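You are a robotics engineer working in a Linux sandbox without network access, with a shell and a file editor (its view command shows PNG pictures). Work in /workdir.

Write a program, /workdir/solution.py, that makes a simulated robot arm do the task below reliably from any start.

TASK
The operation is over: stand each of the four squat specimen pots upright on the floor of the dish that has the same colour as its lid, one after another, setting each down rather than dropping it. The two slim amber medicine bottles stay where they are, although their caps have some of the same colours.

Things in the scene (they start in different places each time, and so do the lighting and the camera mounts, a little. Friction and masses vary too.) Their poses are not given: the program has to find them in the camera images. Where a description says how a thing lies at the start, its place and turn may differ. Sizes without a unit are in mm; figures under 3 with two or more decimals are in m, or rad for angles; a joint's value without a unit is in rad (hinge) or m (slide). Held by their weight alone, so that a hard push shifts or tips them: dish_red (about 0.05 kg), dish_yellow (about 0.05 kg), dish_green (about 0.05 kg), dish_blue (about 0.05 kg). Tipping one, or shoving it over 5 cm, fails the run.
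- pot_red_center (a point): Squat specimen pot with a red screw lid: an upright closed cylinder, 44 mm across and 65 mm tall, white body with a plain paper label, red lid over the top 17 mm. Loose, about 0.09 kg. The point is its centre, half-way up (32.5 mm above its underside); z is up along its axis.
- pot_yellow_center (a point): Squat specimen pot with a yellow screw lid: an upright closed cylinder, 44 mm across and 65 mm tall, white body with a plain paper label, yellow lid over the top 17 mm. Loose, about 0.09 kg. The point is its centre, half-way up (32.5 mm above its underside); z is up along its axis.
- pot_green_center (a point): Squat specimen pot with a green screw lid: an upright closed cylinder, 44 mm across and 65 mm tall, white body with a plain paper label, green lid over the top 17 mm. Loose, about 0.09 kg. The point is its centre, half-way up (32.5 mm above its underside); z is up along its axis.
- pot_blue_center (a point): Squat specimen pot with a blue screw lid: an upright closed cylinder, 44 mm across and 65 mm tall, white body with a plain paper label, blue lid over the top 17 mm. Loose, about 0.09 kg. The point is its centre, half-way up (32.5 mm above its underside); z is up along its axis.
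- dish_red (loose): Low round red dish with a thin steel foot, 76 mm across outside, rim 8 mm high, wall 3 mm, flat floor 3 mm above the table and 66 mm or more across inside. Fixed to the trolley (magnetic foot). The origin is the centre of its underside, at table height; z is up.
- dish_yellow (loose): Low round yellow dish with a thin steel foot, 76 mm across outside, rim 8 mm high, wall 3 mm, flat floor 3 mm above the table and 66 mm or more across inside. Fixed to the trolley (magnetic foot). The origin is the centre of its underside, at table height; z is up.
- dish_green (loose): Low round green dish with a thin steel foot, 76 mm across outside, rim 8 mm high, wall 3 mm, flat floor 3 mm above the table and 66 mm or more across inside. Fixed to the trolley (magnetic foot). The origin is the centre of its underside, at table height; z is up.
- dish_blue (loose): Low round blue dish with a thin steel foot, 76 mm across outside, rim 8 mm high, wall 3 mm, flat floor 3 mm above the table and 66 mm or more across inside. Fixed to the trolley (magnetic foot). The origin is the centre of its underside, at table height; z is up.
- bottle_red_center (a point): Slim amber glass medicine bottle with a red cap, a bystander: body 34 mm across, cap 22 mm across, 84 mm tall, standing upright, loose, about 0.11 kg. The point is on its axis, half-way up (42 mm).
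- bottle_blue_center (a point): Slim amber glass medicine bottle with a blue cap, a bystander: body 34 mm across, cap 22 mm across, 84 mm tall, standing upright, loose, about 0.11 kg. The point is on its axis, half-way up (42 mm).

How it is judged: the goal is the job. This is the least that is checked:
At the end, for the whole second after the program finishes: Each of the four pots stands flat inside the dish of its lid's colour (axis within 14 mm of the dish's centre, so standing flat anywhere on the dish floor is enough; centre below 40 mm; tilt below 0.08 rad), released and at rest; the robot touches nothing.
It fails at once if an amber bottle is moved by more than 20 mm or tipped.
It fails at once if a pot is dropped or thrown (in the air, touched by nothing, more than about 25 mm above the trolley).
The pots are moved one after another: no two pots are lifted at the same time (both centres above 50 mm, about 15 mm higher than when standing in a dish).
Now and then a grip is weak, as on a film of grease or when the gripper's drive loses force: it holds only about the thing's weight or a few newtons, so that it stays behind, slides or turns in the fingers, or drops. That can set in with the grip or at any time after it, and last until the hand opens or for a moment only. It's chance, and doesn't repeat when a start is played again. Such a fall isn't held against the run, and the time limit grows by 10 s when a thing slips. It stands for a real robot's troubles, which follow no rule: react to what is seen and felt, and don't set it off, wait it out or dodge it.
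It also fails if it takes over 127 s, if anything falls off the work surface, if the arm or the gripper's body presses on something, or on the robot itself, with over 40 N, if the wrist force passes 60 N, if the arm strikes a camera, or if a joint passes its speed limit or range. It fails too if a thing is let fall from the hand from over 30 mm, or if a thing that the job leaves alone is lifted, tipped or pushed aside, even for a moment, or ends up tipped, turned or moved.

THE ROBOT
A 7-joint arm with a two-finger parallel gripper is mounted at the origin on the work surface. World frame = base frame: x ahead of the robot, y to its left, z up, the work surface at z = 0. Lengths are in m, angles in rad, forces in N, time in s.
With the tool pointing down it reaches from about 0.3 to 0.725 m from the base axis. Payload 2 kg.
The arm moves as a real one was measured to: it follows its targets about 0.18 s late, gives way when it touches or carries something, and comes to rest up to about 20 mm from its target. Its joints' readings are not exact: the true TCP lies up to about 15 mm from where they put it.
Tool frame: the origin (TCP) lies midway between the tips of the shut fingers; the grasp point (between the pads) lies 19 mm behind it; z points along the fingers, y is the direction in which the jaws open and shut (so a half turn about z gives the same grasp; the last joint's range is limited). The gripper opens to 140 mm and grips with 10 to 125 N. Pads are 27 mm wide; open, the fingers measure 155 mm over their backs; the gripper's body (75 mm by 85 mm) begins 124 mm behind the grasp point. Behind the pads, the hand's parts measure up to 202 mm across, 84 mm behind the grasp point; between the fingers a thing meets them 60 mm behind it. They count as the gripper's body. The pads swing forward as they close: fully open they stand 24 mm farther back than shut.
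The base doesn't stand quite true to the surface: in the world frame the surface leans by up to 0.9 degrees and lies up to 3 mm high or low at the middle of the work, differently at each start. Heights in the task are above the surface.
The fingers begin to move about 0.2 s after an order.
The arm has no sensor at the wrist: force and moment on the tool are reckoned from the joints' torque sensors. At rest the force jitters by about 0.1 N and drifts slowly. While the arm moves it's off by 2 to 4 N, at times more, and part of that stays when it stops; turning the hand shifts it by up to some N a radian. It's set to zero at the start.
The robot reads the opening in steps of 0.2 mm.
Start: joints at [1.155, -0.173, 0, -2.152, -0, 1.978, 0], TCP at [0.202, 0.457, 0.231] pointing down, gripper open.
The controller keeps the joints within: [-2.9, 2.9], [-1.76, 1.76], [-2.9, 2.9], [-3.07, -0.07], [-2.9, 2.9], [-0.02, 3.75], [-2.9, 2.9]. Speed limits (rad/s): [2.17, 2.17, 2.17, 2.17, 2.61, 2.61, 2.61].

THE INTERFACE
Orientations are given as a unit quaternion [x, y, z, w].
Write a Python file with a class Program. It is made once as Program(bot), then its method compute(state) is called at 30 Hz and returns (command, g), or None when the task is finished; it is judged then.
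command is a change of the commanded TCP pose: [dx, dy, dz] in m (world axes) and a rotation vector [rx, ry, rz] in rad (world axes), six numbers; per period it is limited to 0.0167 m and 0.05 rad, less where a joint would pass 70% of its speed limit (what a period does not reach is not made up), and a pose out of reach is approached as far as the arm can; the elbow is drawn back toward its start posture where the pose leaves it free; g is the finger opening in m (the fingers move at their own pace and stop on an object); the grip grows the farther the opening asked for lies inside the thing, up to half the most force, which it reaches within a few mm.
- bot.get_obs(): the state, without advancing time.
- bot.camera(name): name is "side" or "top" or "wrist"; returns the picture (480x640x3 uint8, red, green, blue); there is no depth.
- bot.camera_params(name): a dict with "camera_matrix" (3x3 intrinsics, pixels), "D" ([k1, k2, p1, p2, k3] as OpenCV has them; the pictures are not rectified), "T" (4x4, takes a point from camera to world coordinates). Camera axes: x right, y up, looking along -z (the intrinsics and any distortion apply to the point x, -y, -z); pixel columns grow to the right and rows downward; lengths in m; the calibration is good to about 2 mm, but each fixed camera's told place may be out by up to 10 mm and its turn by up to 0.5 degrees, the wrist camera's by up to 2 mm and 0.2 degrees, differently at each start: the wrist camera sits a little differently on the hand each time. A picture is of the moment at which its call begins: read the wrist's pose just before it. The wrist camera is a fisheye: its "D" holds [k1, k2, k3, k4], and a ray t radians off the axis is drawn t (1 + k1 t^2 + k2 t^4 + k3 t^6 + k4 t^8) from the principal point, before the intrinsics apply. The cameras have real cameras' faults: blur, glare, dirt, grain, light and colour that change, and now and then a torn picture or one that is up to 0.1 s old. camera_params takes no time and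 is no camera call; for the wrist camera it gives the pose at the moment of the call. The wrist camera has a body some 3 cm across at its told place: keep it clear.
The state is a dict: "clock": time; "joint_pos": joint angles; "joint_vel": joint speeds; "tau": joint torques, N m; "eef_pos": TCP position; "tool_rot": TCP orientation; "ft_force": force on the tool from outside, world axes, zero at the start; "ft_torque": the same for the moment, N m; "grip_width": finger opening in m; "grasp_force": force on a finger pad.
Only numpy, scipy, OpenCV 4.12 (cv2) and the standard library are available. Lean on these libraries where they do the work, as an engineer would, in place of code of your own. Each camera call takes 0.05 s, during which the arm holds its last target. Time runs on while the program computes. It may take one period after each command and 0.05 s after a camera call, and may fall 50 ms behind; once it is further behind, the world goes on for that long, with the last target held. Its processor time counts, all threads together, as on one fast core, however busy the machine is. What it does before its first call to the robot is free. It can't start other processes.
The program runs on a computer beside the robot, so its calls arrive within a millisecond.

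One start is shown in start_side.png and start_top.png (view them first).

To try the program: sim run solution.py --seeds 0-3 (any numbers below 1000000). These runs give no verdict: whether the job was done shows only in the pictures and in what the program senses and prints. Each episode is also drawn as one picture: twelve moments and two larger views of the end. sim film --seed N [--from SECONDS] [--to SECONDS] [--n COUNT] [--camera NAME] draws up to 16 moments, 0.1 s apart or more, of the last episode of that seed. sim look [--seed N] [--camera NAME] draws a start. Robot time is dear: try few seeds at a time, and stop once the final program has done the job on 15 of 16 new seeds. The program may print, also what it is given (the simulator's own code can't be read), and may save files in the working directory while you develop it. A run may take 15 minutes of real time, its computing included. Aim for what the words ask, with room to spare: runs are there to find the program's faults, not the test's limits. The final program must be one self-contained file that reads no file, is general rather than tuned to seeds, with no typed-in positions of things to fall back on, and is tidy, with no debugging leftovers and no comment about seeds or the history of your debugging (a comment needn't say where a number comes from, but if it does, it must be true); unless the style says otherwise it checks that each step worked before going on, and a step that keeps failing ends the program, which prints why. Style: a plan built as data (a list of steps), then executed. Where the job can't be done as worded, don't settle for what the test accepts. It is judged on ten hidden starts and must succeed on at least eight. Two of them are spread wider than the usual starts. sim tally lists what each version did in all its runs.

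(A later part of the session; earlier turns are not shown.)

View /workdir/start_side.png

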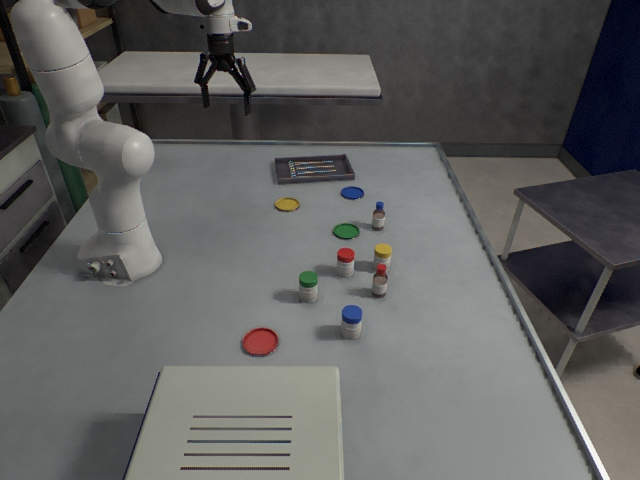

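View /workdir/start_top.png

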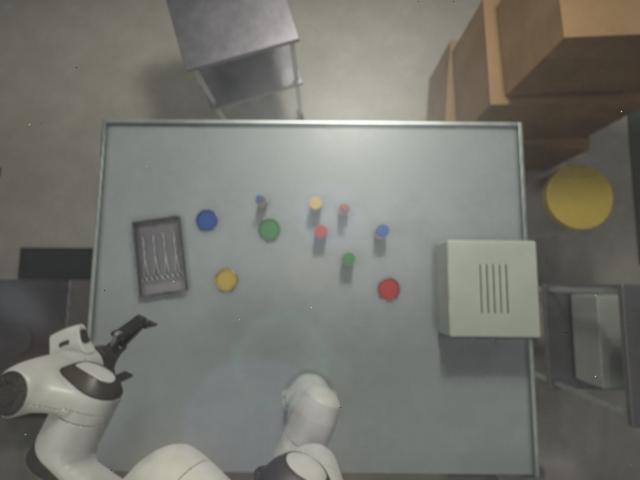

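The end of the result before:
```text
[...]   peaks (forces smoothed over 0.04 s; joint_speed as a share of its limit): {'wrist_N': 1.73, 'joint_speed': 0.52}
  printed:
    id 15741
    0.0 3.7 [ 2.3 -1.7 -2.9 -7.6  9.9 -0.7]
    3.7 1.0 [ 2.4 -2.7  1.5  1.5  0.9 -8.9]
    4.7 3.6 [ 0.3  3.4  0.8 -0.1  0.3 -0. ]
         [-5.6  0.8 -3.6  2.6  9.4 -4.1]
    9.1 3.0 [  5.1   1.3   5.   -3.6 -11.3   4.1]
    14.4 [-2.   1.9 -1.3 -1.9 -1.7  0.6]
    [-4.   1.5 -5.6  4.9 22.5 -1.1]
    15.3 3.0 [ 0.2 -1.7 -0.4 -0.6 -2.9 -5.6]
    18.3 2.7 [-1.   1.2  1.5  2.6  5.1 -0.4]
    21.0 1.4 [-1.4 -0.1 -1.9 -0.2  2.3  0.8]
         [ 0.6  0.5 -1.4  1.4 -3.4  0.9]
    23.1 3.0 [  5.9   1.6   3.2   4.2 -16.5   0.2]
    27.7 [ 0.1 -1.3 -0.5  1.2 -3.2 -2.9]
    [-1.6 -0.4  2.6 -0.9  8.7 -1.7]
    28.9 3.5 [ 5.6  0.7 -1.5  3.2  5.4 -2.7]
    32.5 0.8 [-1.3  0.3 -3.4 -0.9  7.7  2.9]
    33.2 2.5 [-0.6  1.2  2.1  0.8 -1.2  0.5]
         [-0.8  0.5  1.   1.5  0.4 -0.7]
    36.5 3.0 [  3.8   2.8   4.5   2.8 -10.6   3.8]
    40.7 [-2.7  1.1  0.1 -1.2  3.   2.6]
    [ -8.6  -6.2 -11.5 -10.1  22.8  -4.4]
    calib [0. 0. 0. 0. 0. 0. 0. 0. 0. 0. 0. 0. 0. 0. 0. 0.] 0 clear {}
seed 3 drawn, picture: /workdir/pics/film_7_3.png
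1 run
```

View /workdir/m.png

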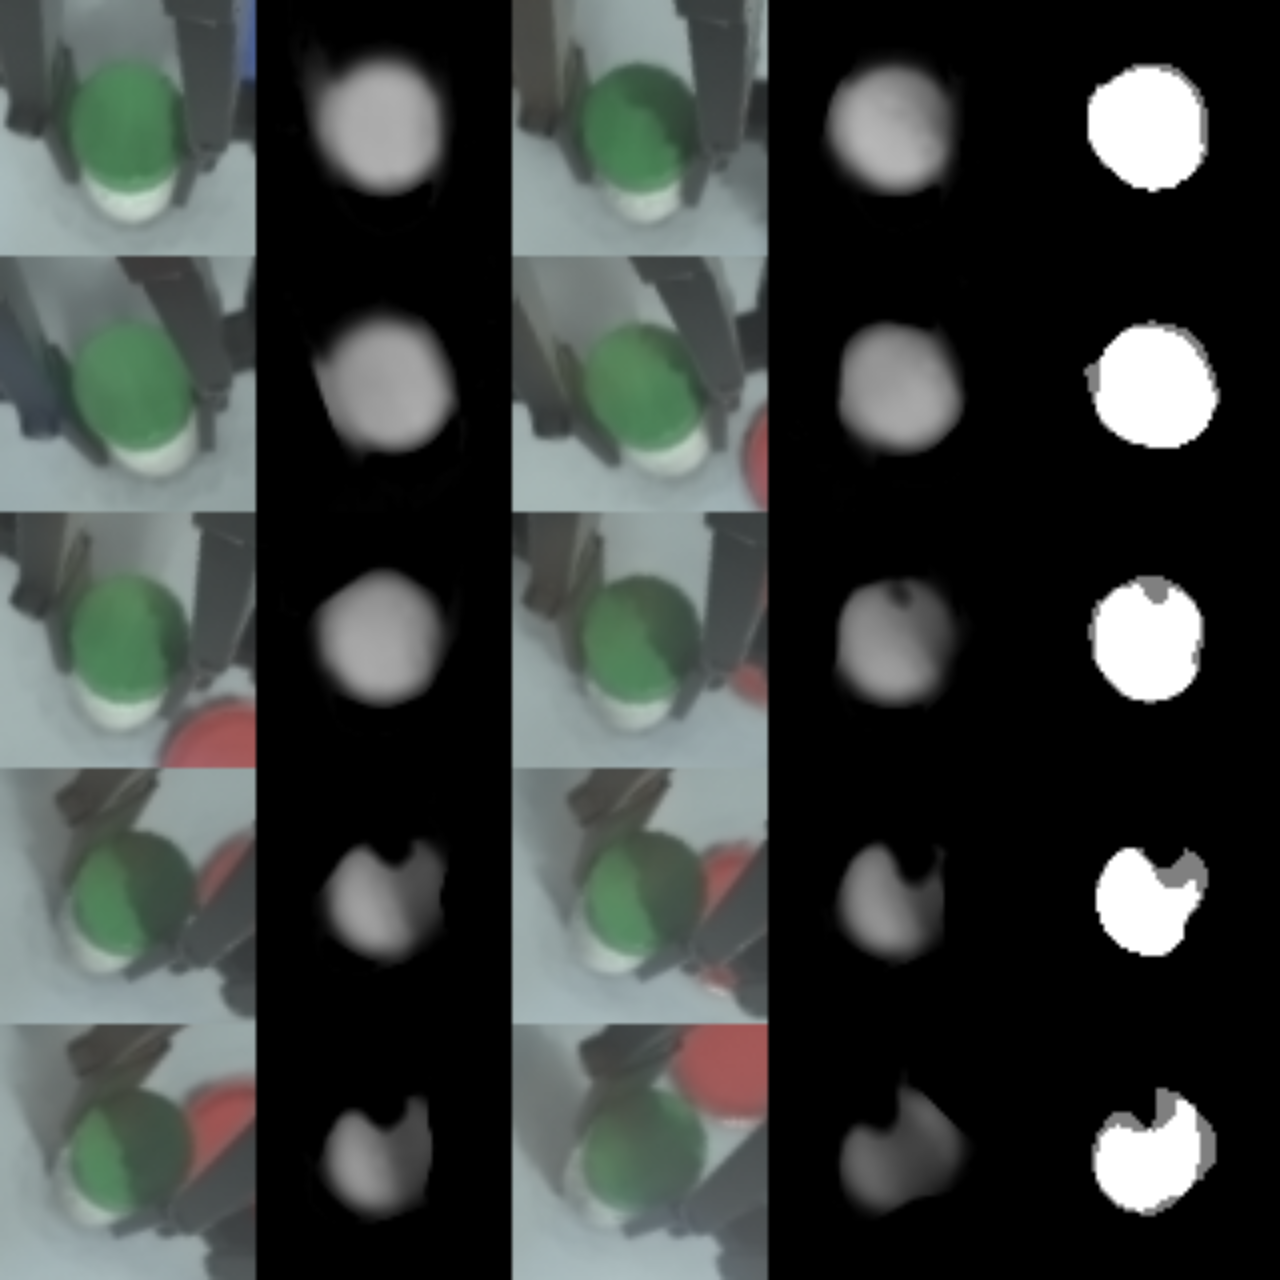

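```bash
cd /workdir; cp dev/run_15741.pkl dev/run_ctl.pkl; cp dev/run_20070.pkl dev/run_shadow.pkl; cat > dev/id2.py <<'E'
exec(open('dev/ld.py').read())
d,cal,P=load('ctl');rows=[]
L=d['log']
for a,b in zip(L,L[1:]):
    st=b[0];J=jacobian(st['joint_pos'],b[1][:3,3])
    dq=np.linalg.pinv(J)@difference(a[6],b[1])
    rows.append(np.r_[st['clock'],dq,st['joint_vel'],st['joint_pos'],b[7],(b[1]-b[3])[:3,3],st['tau']])
A=np.array(rows);np.save('dev/A.npy',A)
for r in A[90:460:3]: print('%.2f'%r[0],'lead',r[[2,4,6]]*1e3,'v',r[[9,11,13]]*1e3,'ff',r[[23,25,27]]*1e3,'err',r[29:32]*1e3)
E
python3 dev/id2.py
```

```text
3.03 lead [140.9 184.6 -76.9] v [ 579.   714.1 -208.7] ff [ 16.  16. -15.] err [-7.2  2.3 -4.6]
3.13 lead [130.2 176.8 -76.1] v [ 530.7  679.  -206.3] ff [ 16.  16. -15.] err [-6.1  2.6 -4.1]
3.23 lead [117.3 164.8 -73.5] v [ 478.4  631.7 -197.2] ff [ 16.  16. -15.] err [-2.3 -2.6 -3.4]
3.33 lead [ 99.  144.9 -67.9] v [ 411.7  560.8 -177.5] ff [ 16.  16. -15.] err [-1.6 -2.9 -2.9]
3.43 lead [ 76.2 118.  -59.6] v [ 326.6  456.9 -141.1] ff [ 16.  16. -15.] err [-2.4 -0.1 -2.8]
3.53 lead [ 51.7  87.9 -49.8] v [225.9 323.  -95.3] ff [ 13.4  14.1 -13.1] err [-0.9 -0.8 -2.9]
3.63 lead [ 21.7  53.8 -36.2] v [115.8 177.4 -38.4] ff [ 2.6  4.2 -7.4] err [ 0.8 -1.3 -3.1]
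3.73 lead [ -1.9  22.1 -23. ] v [-2.7 42.7 -1.7] ff [-11.4 -16.   11.5] err [ 3.  -1.7 -2.6]
3.83 lead [-15.1  -3.3   4.5] v [-18.    5.7   0.4] ff [-16. -16.  15.] err [ 4.4 -1.6 -1.5]
3.93 lead [-16.5 -26.   25. ] v [-27.8   1.    6.2] ff [-16. -16.  15.] err [ 4.9 -0.9  0.7]
4.03 lead [-18.6 -50.8  45. ] v [  1.2 -32.5  80.7] ff [-16. -16.  15.] err [6.6 0.5 4. ]
4.13 lead [-20.  -61.7  50.9] v [   1.1 -148.5  179.3] ff [-16. -16.  15.] err [ 8.6  2.2 10.3]
4.23 lead [-20.4 -52.3  39.8] v [   0.5 -201.8  197.2] ff [-16. -16.  15.] err [ 9.3  3.7 10.7]
4.33 lead [-21.3 -36.5  24.8] v [   1.4 -152.4  130.2] ff [-16. -16.  15.] err [8.1 4.  8.5]
4.43 lead [-23.2 -29.8  18.9] v [ -0.3 -70.   54.6] ff [-16. -16.  15.] err [5.5 1.5 4.9]
4.53 lead [-26.5 -31.5  19. ] v [ -0.3 -23.9  26. ] ff [-16. -16.  15.] err [ 3.7 -1.1  2.8]
4.63 lead [-29.3 -34.5  19.8] v [-15.2 -27.2  24.9] ff [-16. -16.  15.] err [ 2.9 -2.6  1.9]
4.73 lead [-30.5 -36.   20.1] v [-29.1 -39.3  24.8] ff [-16. -16.  15.] err [ 2.4 -2.7  1.5]
4.83 lead [-29.5 -39.   23.9] v [-36.3 -48.1  26.2] ff [-16. -16.  15.] err [ 2.1 -1.9  1.4]
4.93 lead [-25.7 -45.7  32.9] v [-34.  -67.5  50.8] ff [-13.8 -16.   15. ] err [ 2.  -0.5  1.1]
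5.03 lead [-15.2 -52.7  42.7] v [ -17.6 -105.4  101.1] ff [ -5.4 -16.   15. ] err [2.2 1.2 0.5]
5.13 lead [  0.4 -55.9  50.4] v [   0.9 -180.1  156.3] ff [  8.6 -16.   15. ] err [2.  3.3 1.6]
5.23 lead [ 18.  -49.7  55. ] v [  21.5 -253.8  195.6] ff [ 16. -16.  15.] err [-0.1  6.1 -0.9]
5.33 lead [ 18.  -39.9  57. ] v [ 102.6 -232.   241.8] ff [ 16. -16.  15.] err [-3.4  8.1 -6.2]
5.43 lead [ 12.2 -32.8  54.5] v [ 129.1 -182.9  272. ] ff [ 16. -16.  15.] err [ -5.4   7.7 -12. ]
5.53 lead [  6.5 -28.6  50. ] v [ 101.8 -146.3  258.6] ff [ 16. -16.  15.] err [ -5.8   6.4 -18.4]
5.63 lead [  3.4 -24.8  44.8] v [  65.2 -126.   225.9] ff [ 16. -16.  15.] err [ -5.3   5.6 -15.5]
5.73 lead [  2.  -19.7  38.5] v [  38.1 -108.1  189.3] ff [ 16. -16.  15.] err [ -4.4   5.4 -14.2]
5.83 lead [  0.3 -13.   29.6] v [ 22.5 -83.5 147.7] ff [ 16.  -15.1  15. ] err [ -3.7   5.1 -12.5]
5.93 lead [-2.7 -0.  18.8] v [  8.5 -49.7  92.2] ff [15.1 -8.1 15. ] err [ -3.5   4.  -11.3]
6.03 lead [-3.8 12.  10.4] v [-3.6  0.6 71.8] ff [14.6  0.4 12.3] err [ -3.    1.5 -10.4]
6.13 lead [-4.8 23.  -6.2] v [-1.7  7.  62.9] ff [13.5  9.5  2.8] err [-1.4 -1.9 -9.4]
6.23 lead [ -6.6  31.2 -25.6] v [-4.2 56.5 -2.1] ff [ 11.4  16.  -12.6] err [ 0.2 -4.  -7.7]
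6.33 lead [ -9.5  27.5 -38.3] v [-18.6  67.4   0.5] ff [  7.6  16.  -15. ] err [ 3.5 -4.7 -4. ]
6.43 lead [-11.2  23.4 -41.6] v [-35.2  42.7 -39.5] ff [  4.8  16.  -15. ] err [ 6.6 -3.5 -0. ]
6.53 lead [ -7.   20.8 -40.4] v [-42.3  22.7 -52.9] ff [  6.5  16.  -15. ] err [ 8.2 -1.1  3.5]
6.63 lead [  2.1  19.8 -37.3] v [-30.1   0.8 -48.5] ff [ 11.6  16.  -15. ] err [8.4 1.  5.9]
6.73 lead [ 10.2  20.  -34.4] v [  4.6  -0.9 -55.1] ff [ 16.  16. -15.] err [7.1 1.6 6.1]
6.83 lead [ 11.8  19.7 -29.5] v [  4.6  -1.1 -58.5] ff [ 16.   15.2 -15. ] err [4.2 0.6 5.3]
6.93 lead [ 11.8  17.2 -25.5] v [ 14.    0.3 -29.5] ff [ 16.   13.  -14.8] err [ 1.4 -1.5  4.3]
7.03 lead [ 10.7  14.5 -21.6] v [ 21.5  -0.3 -15. ] ff [ 16.   10.8 -12.8] err [-0.6 -3.2  2.9]
7.13 lead [  8.6  11.7 -17.4] v [26.   0.2 -1.2] ff [16.   8.6 -9.8] err [-1.5 -3.2  1.2]
7.23 lead [  5.4   8.9 -13.5] v [21.6 -0.8  1. ] ff [14.9  6.5 -6.7] err [-1.1 -1.1 -0.5]
7.33 lead [ 0.6  6.  -9.6] v [10.7  0.5  0.4] ff [12.1  4.3 -3.5] err [-0.2  1.9 -1.7]
7.43 lead [-4.2  3.1 -5.6] v [-0.9 -0.4 -0. ] ff [ 8.6  2.  -0.4] err [ 0.7  4.1 -2. ]
7.53 lead [-8.7  0.3 -1.6] v [-0.2 -1.  -0.4] ff [ 5.  -0.2  2.8] err [ 0.7  4.1 -2. ]
7.63 lead [-13.2  -2.3   2.3] v [ 0.8 -0.4 -0.5] ff [ 1.3 -2.5  6. ] err [-0.4  1.7 -2. ]
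7.73 lead [-17.5  -5.    6.4] v [-8.4 -0.1 -0. ] ff [-2.2 -4.7  9.2] err [-1.9 -1.9 -1.9]
7.83 lead [-19.8  -7.7   9.7] v [-23.3  -1.   15.2] ff [-5.  -6.9 12.1] err [-2.5 -4.5 -0.8]
7.93 lead [-18.9 -10.4  10.7] v [-31.9   0.3  17.2] ff [-5.8 -9.1 13.9] err [-1.3 -4.8  1.2]
8.03 lead [-14.9 -13.1  10.6] v [-25.    0.6   7.1] ff [ -4.3 -11.4  14.5] err [ 0.7 -2.6  3.1]
8.13 lead [-10.3 -15.9  10.8] v [ 1.   0.5 -0.6] ff [ -1.2 -13.6  14.8] err [2.2 0.3 3.9]
8.23 lead [ -6.4 -17.5  11.2] v [ -2.1 -25.7  -0.1] ff [  1.9 -15.5  15. ] err [2.6 2.5 3.4]
8.33 lead [ -2.5 -14.6  11.3] v [ -0.7 -50.8   0.4] ff [  5.1 -15.1  15. ] err [1.1 3.4 1.6]
8.43 lead [-1.2 -8.5 11.3] v [ -0.1 -51.6  -0.1] ff [  5.1 -15.1  15. ] err [-1.8  2.8 -0.9]
8.53 lead [-1.1 -4.3 11.3] v [ -0.2 -26.5  -0.1] ff [  5.1 -15.1  15. ] err [-4.6  1.2 -2.7]
8.63 lead [-1.2 -2.8 11.3] v [-1.4 -4.7 -1.3] ff [  5.1 -15.1  15. ] err [-5.8  0.1 -3.4]
8.73 lead [-1.2 -2.7 11.3] v [-0.1  0.4 -0.2] ff [  5.1 -15.1  15. ] err [-6.  -0.1 -3.5]
8.83 lead [-1.2 -2.7 11.3] v [ 1.2 -1.4  1. ] ff [  5.1 -15.1  15. ] err [-5.8  0.2 -3.5]
8.93 lead [-1.3 -2.7 11.3] v [-0.2  0.7 -0.5] ff [  5.1 -15.1  15. ] err [-5.7  0.6 -3.5]
9.03 lead [-1.3 -2.8 11.4] v [-1.2 -0.5  0.6] ff [  5.1 -15.1  15. ] err [-5.6  0.7 -3.6]
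9.13 lead [-7.  12.2 -2.8] v [0.4 0.8 0.2] ff [-4.7  7.6 -9.7] err [-5.6  0.7 -3.6]
9.23 lead [-28.7  39.9 -34.4] v [-10.7  25.5   1.6] ff [-16.  16. -15.] err [-5.2  0.7 -3.1]
9.33 lead [-30.2  43.3 -52. ] v [-77.4 150.1   0.5] ff [-16.  16. -15.] err [-0.  -0.8  1. ]
9.43 lead [-23.1  39.1 -62.3] v [-129.1  157.5 -151.5] ff [-16.  16. -15.] err [ 6.5 -2.6  8. ]
9.53 lead [-10.7  30.1 -52.8] v [-124.6  113.5 -201.1] ff [-14.2  16.  -15. ] err [ 8.4 -2.6 13.5]
9.63 lead [  5.2  22.1 -38.4] v [ -78.    41.8 -129.4] ff [ -9.6  16.  -15. ] err [ 7.7 -2.1 16.6]
9.73 lead [ 14.8  20.5 -32.1] v [  6.4   0.4 -56.4] ff [ -4.9  16.  -15. ] err [ 5.9 -1.5 17.5]
9.83 lead [ 19.5  20.6 -28.3] v [ 25.3   1.2 -53. ] ff [  0.8  16.  -15. ] err [ 3.8 -0.6 15.9]
9.93 lead [ 26.8  22.1 -26.5] v [ 50.4  -0.6 -31. ] ff [ 10.7  16.  -15. ] err [ 1.9  0.3 13. ]
10.03 lead [ 31.9  24.  -25.2] v [ 83.4   0.9 -24.5] ff [ 16.   16.  -14.5] err [-0.   0.9  8.5]
10.13 lead [ 23.9  23.7 -17.2] v [108.2   0.2   0.6] ff [16.  14.9 -6.7] err [-2.1  1.3  2. ]
10.23 lead [13.  21.7 -6.1] v [77.7 -0.1  0. ] ff [13.1 13.3  2.2] err [-3.9  1.5 -4.3]
10.33 lead [ 0.7 19.7  5.5] v [19.6  0.7  0. ] ff [ 7.4 12.3 11.5] err [-4.8  1.7 -7.5]
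10.43 lead [-6.5 17.7 11.5] v [-2.3 19.3 75.5] ff [ 0.8  9.9 15. ] err [-3.4  1.4 -7. ]
10.53 lead [-16.7   9.1   4.2] v [-12.8  30.2  77.5] ff [-8.1  5.3 14.8] err [ 0.8 -0.2 -4.7]
10.63 lead [-24.1   0.9  -3.6] v [-55.3   1.9  20.7] ff [-15.8  -0.4  11.2] err [ 3.5 -1.6 -1.3]
10.73 lead [-20.9  -6.4  -9.9] v [-73.8   1.8   1.5] ff [-16.   -6.4   6.4] err [ 4.5 -2.5  3.1]
10.83 lead [-13.8 -13.1 -17. ] v [-42.6   0.2  -0.1] ff [-14.2 -10.9  -0.2] err [ 5.5 -2.9  7.2]
10.93 lead [ -9.  -16.8 -26. ] v [ -0.  -23.5 -35.9] ff [-11.6 -14.   -8.3] err [ 5.2 -2.9  8. ]
11.03 lead [ -4.4 -14.7 -27.7] v [  0.4 -72.2 -74.7] ff [ -7.4 -16.  -11.5] err [ 1.3 -1.2  5. ]
11.13 lead [  1.9  -6.  -17.2] v [ -0.3 -90.4 -51.4] ff [ -2.4 -13.4  -6.9] err [-4.2  1.5  0.5]
11.23 lead [ 5.   7.2 -5.5] v [ 10.  -60.2   0.6] ff [-1.6 -9.9  2. ] err [-7.9  3.5 -3.6]
11.33 lead [ 1.5 14.5  4.2] v [10.4  0.4 -5.6] ff [-3.2 -5.   9.1] err [-8.9  4.3 -5.6]
11.43 lead [-0.8 20.7 11.6] v [ 0.8 -0.9 51.1] ff [-5.  -0.1 15. ] err [-8.5  3.9 -5.6]
11.53 lead [-2.9 25.8  6.1] v [ 0.  30.5 96.8] ff [-5.7  6.5 15. ] err [-5.7  1.6 -4.3]
11.63 lead [ 0.7 33.6 -4.1] v [-0.1 70.3 43.5] ff [-2.3 16.  10.6] err [-1.8 -1.4 -1.3]
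11.73 lead [  4.9  29.2 -14. ] v [ 0.3 90.6  0.2] ff [ 1.  16.   3.5] err [ 1.9 -3.6  2.8]
11.83 lead [  8.8  20.8 -23.3] v [-0.1 35.9 -1.2] ff [ 3.5 12.9 -3.7] err [ 5.1 -3.8  6.1]
11.93 lead [ 10.9  14.7 -32.1] v [  4.7  -0.5 -14.8] ff [  6.1   9.7 -11.2] err [ 6.2 -1.8  6.2]
12.03 lead [ 14.7  12.6 -34.4] v [ 19.9   0.  -91.8] ff [  6.2   2.2 -14.2] err [5.1 1.3 5. ]
12.13 lead [-20.3 -24.3  -6.6] v [ 41.7  -8.7 -83.3] ff [-16.  -16.   11.7] err [1.7 3.6 1.9]
12.23 lead [-42.  -48.9  22.9] v [ -0.3 -55.8  -5. ] ff [-16. -16.  15.] err [-1.6  4.7 -2. ]
12.33 lead [-70.1 -87.2  36.6] v [ -65.  -100.7   57.1] ff [-16. -16.  15.] err [-0.7  0.9 -3. ]
12.43 lead [ -96.5 -125.3   48. ] v [-180.8 -251.    94.7] ff [-16. -16.  15.] err [ 2.1 -4.  -2.6]
12.53 lead [-115.3 -152.7   56.2] v [-289.8 -392.7  122.1] ff [-16. -16.  15.] err [ 4.6 -6.9 -1.5]
12.63 lead [-123.6 -165.1   60.1] v [-368.8 -496.9  138.8] ff [-16. -16.  15.] err [ 6.5 -6.8 -0.3]
12.73 lead [-121.6 -162.6   59.8] v [-409.7 -546.8  143.6] ff [-16. -16.  15.] err [ 7.3 -4.5  1. ]
12.83 lead [-111.4 -148.6   56.3] v [-413.6 -549.7  141.9] ff [-16. -16.  15.] err [ 6.7 -1.5  1.9]
12.93 lead [ -95.1 -126.1   50.6] v [-379.4 -507.1  130.5] ff [-16. -16.  15.] err [4.9 1.1 2.4]
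13.03 lead [-73.9 -97.4  43. ] v [-319.5 -429.3  118.5] ff [-16. -16.  15.] err [2.3 2.9 2.3]
13.13 lead [-48.4 -63.4  33.9] v [-236.1 -321.9   96.4] ff [-14.6 -16.   15. ] err [-0.8  3.7  1.9]
13.23 lead [-22.6 -33.1  26.3] v [-133.  -191.4   69.6] ff [-6.3 -9.  15. ] err [-3.9  3.7  1.4]
13.33 lead [ 0.5 -3.8 20.2] v [-18.7 -63.1  49.6] ff [ 6.7  5.9 14. ] err [-6.6  3.4  0.3]
13.43 lead [16.1 18.3 12. ] v [ 3.6  1.3 30.8] ff [16.  16.   9.8] err [-6.8  1.7 -0.5]
13.53 lead [20.1 22.7  0.4] v [ 5.9 -0.7 24. ] ff [16.  16.   2.3] err [-6.2 -0.4 -0.4]
13.63 lead [ 22.2  27.4 -11. ] v [18.3 -0.1 -0.8] ff [16.  16.  -6.6] err [-6.5 -1.3 -1. ]
13.73 lead [ 22.8  31.8 -21.9] v [24.7  0.4 -1.2] ff [ 16.  16. -15.] err [-6.8 -1.2 -2.3]
13.83 lead [ 22.2  36.  -26.7] v [26.  -0.1 -1.2] ff [ 16.  16. -15.] err [-7.3 -1.1 -3.7]
13.93 lead [ 21.4  39.8 -28.7] v [17.5  3.   0.7] ff [ 16.  16. -15.] err [-7.4 -0.3 -4.9]
14.03 lead [ 21.   42.6 -30.8] v [10.2 18.   0.9] ff [ 16.  16. -15.] err [-6.9  1.1 -5.2]
14.13 lead [ 21.6  44.4 -32.9] v [ 5.3 27.7  0.5] ff [ 16.  16. -15.] err [-5.5  2.2 -4.6]
14.23 lead [ 23.   45.9 -35.1] v [ 5.  34.9 -9.1] ff [ 16.  16. -15.] err [-4.   2.5 -3.4]
14.33 lead [ 24.2  46.2 -35.9] v [ 10.1  39.8 -21. ] ff [ 16.  16. -15.] err [-2.9  2.2 -2.2]
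14.43 lead [ 24.7  45.5 -35.6] v [ 16.1  41.5 -23.1] ff [ 16.   15.9 -10.8] err [-2.   1.9 -1.3]
14.53 lead [ 26.5  40.1 -17. ] v [20.1 33.4  1.9] ff [16.  13.6  3.1] err [-1.3  1.  -0.6]
14.63 lead [27.3 31.9  0.8] v [26.4 28.5  0.2] ff [16.   8.4 15. ] err [-0.5 -0.4  0.2]
14.73 lead [27.3 20.2  7.3] v [30.   5.6 11.8] ff [16.  -0.7 15. ] err [-0.3 -1.4  1.4]
14.83 lead [25.8  6.6 11.4] v [54.9 -1.5 -0.3] ff [ 16.  -12.3  15. ] err [-0.7 -1.7  1.2]
14.93 lead [20.6 -4.4 17.3] v [90.6 -1.4  0.3] ff [ 16. -16.  15.] err [-2.  -1.3 -0.9]
15.03 lead [12.  -6.8 23.4] v [ 92.1 -26.2  26.5] ff [ 16. -16.  15.] err [-4.1 -0.7 -4.8]
15.13 lead [ 4.3 -6.9 24.4] v [ 63.5 -26.9  68.7] ff [ 16. -16.  15.] err [-4.9  0.  -8. ]
15.23 lead [ 0.5 -6.9 23.8] v [ 25.3 -21.3  64.2] ff [ 16. -16.  15.] err [-4.3  1.1 -9.1]
15.33 lead [-11.1  -6.9  21.2] v [ -0.7 -22.9  54.3] ff [ -0. -16.  15.] err [-3.2  2.2 -8.2]
```

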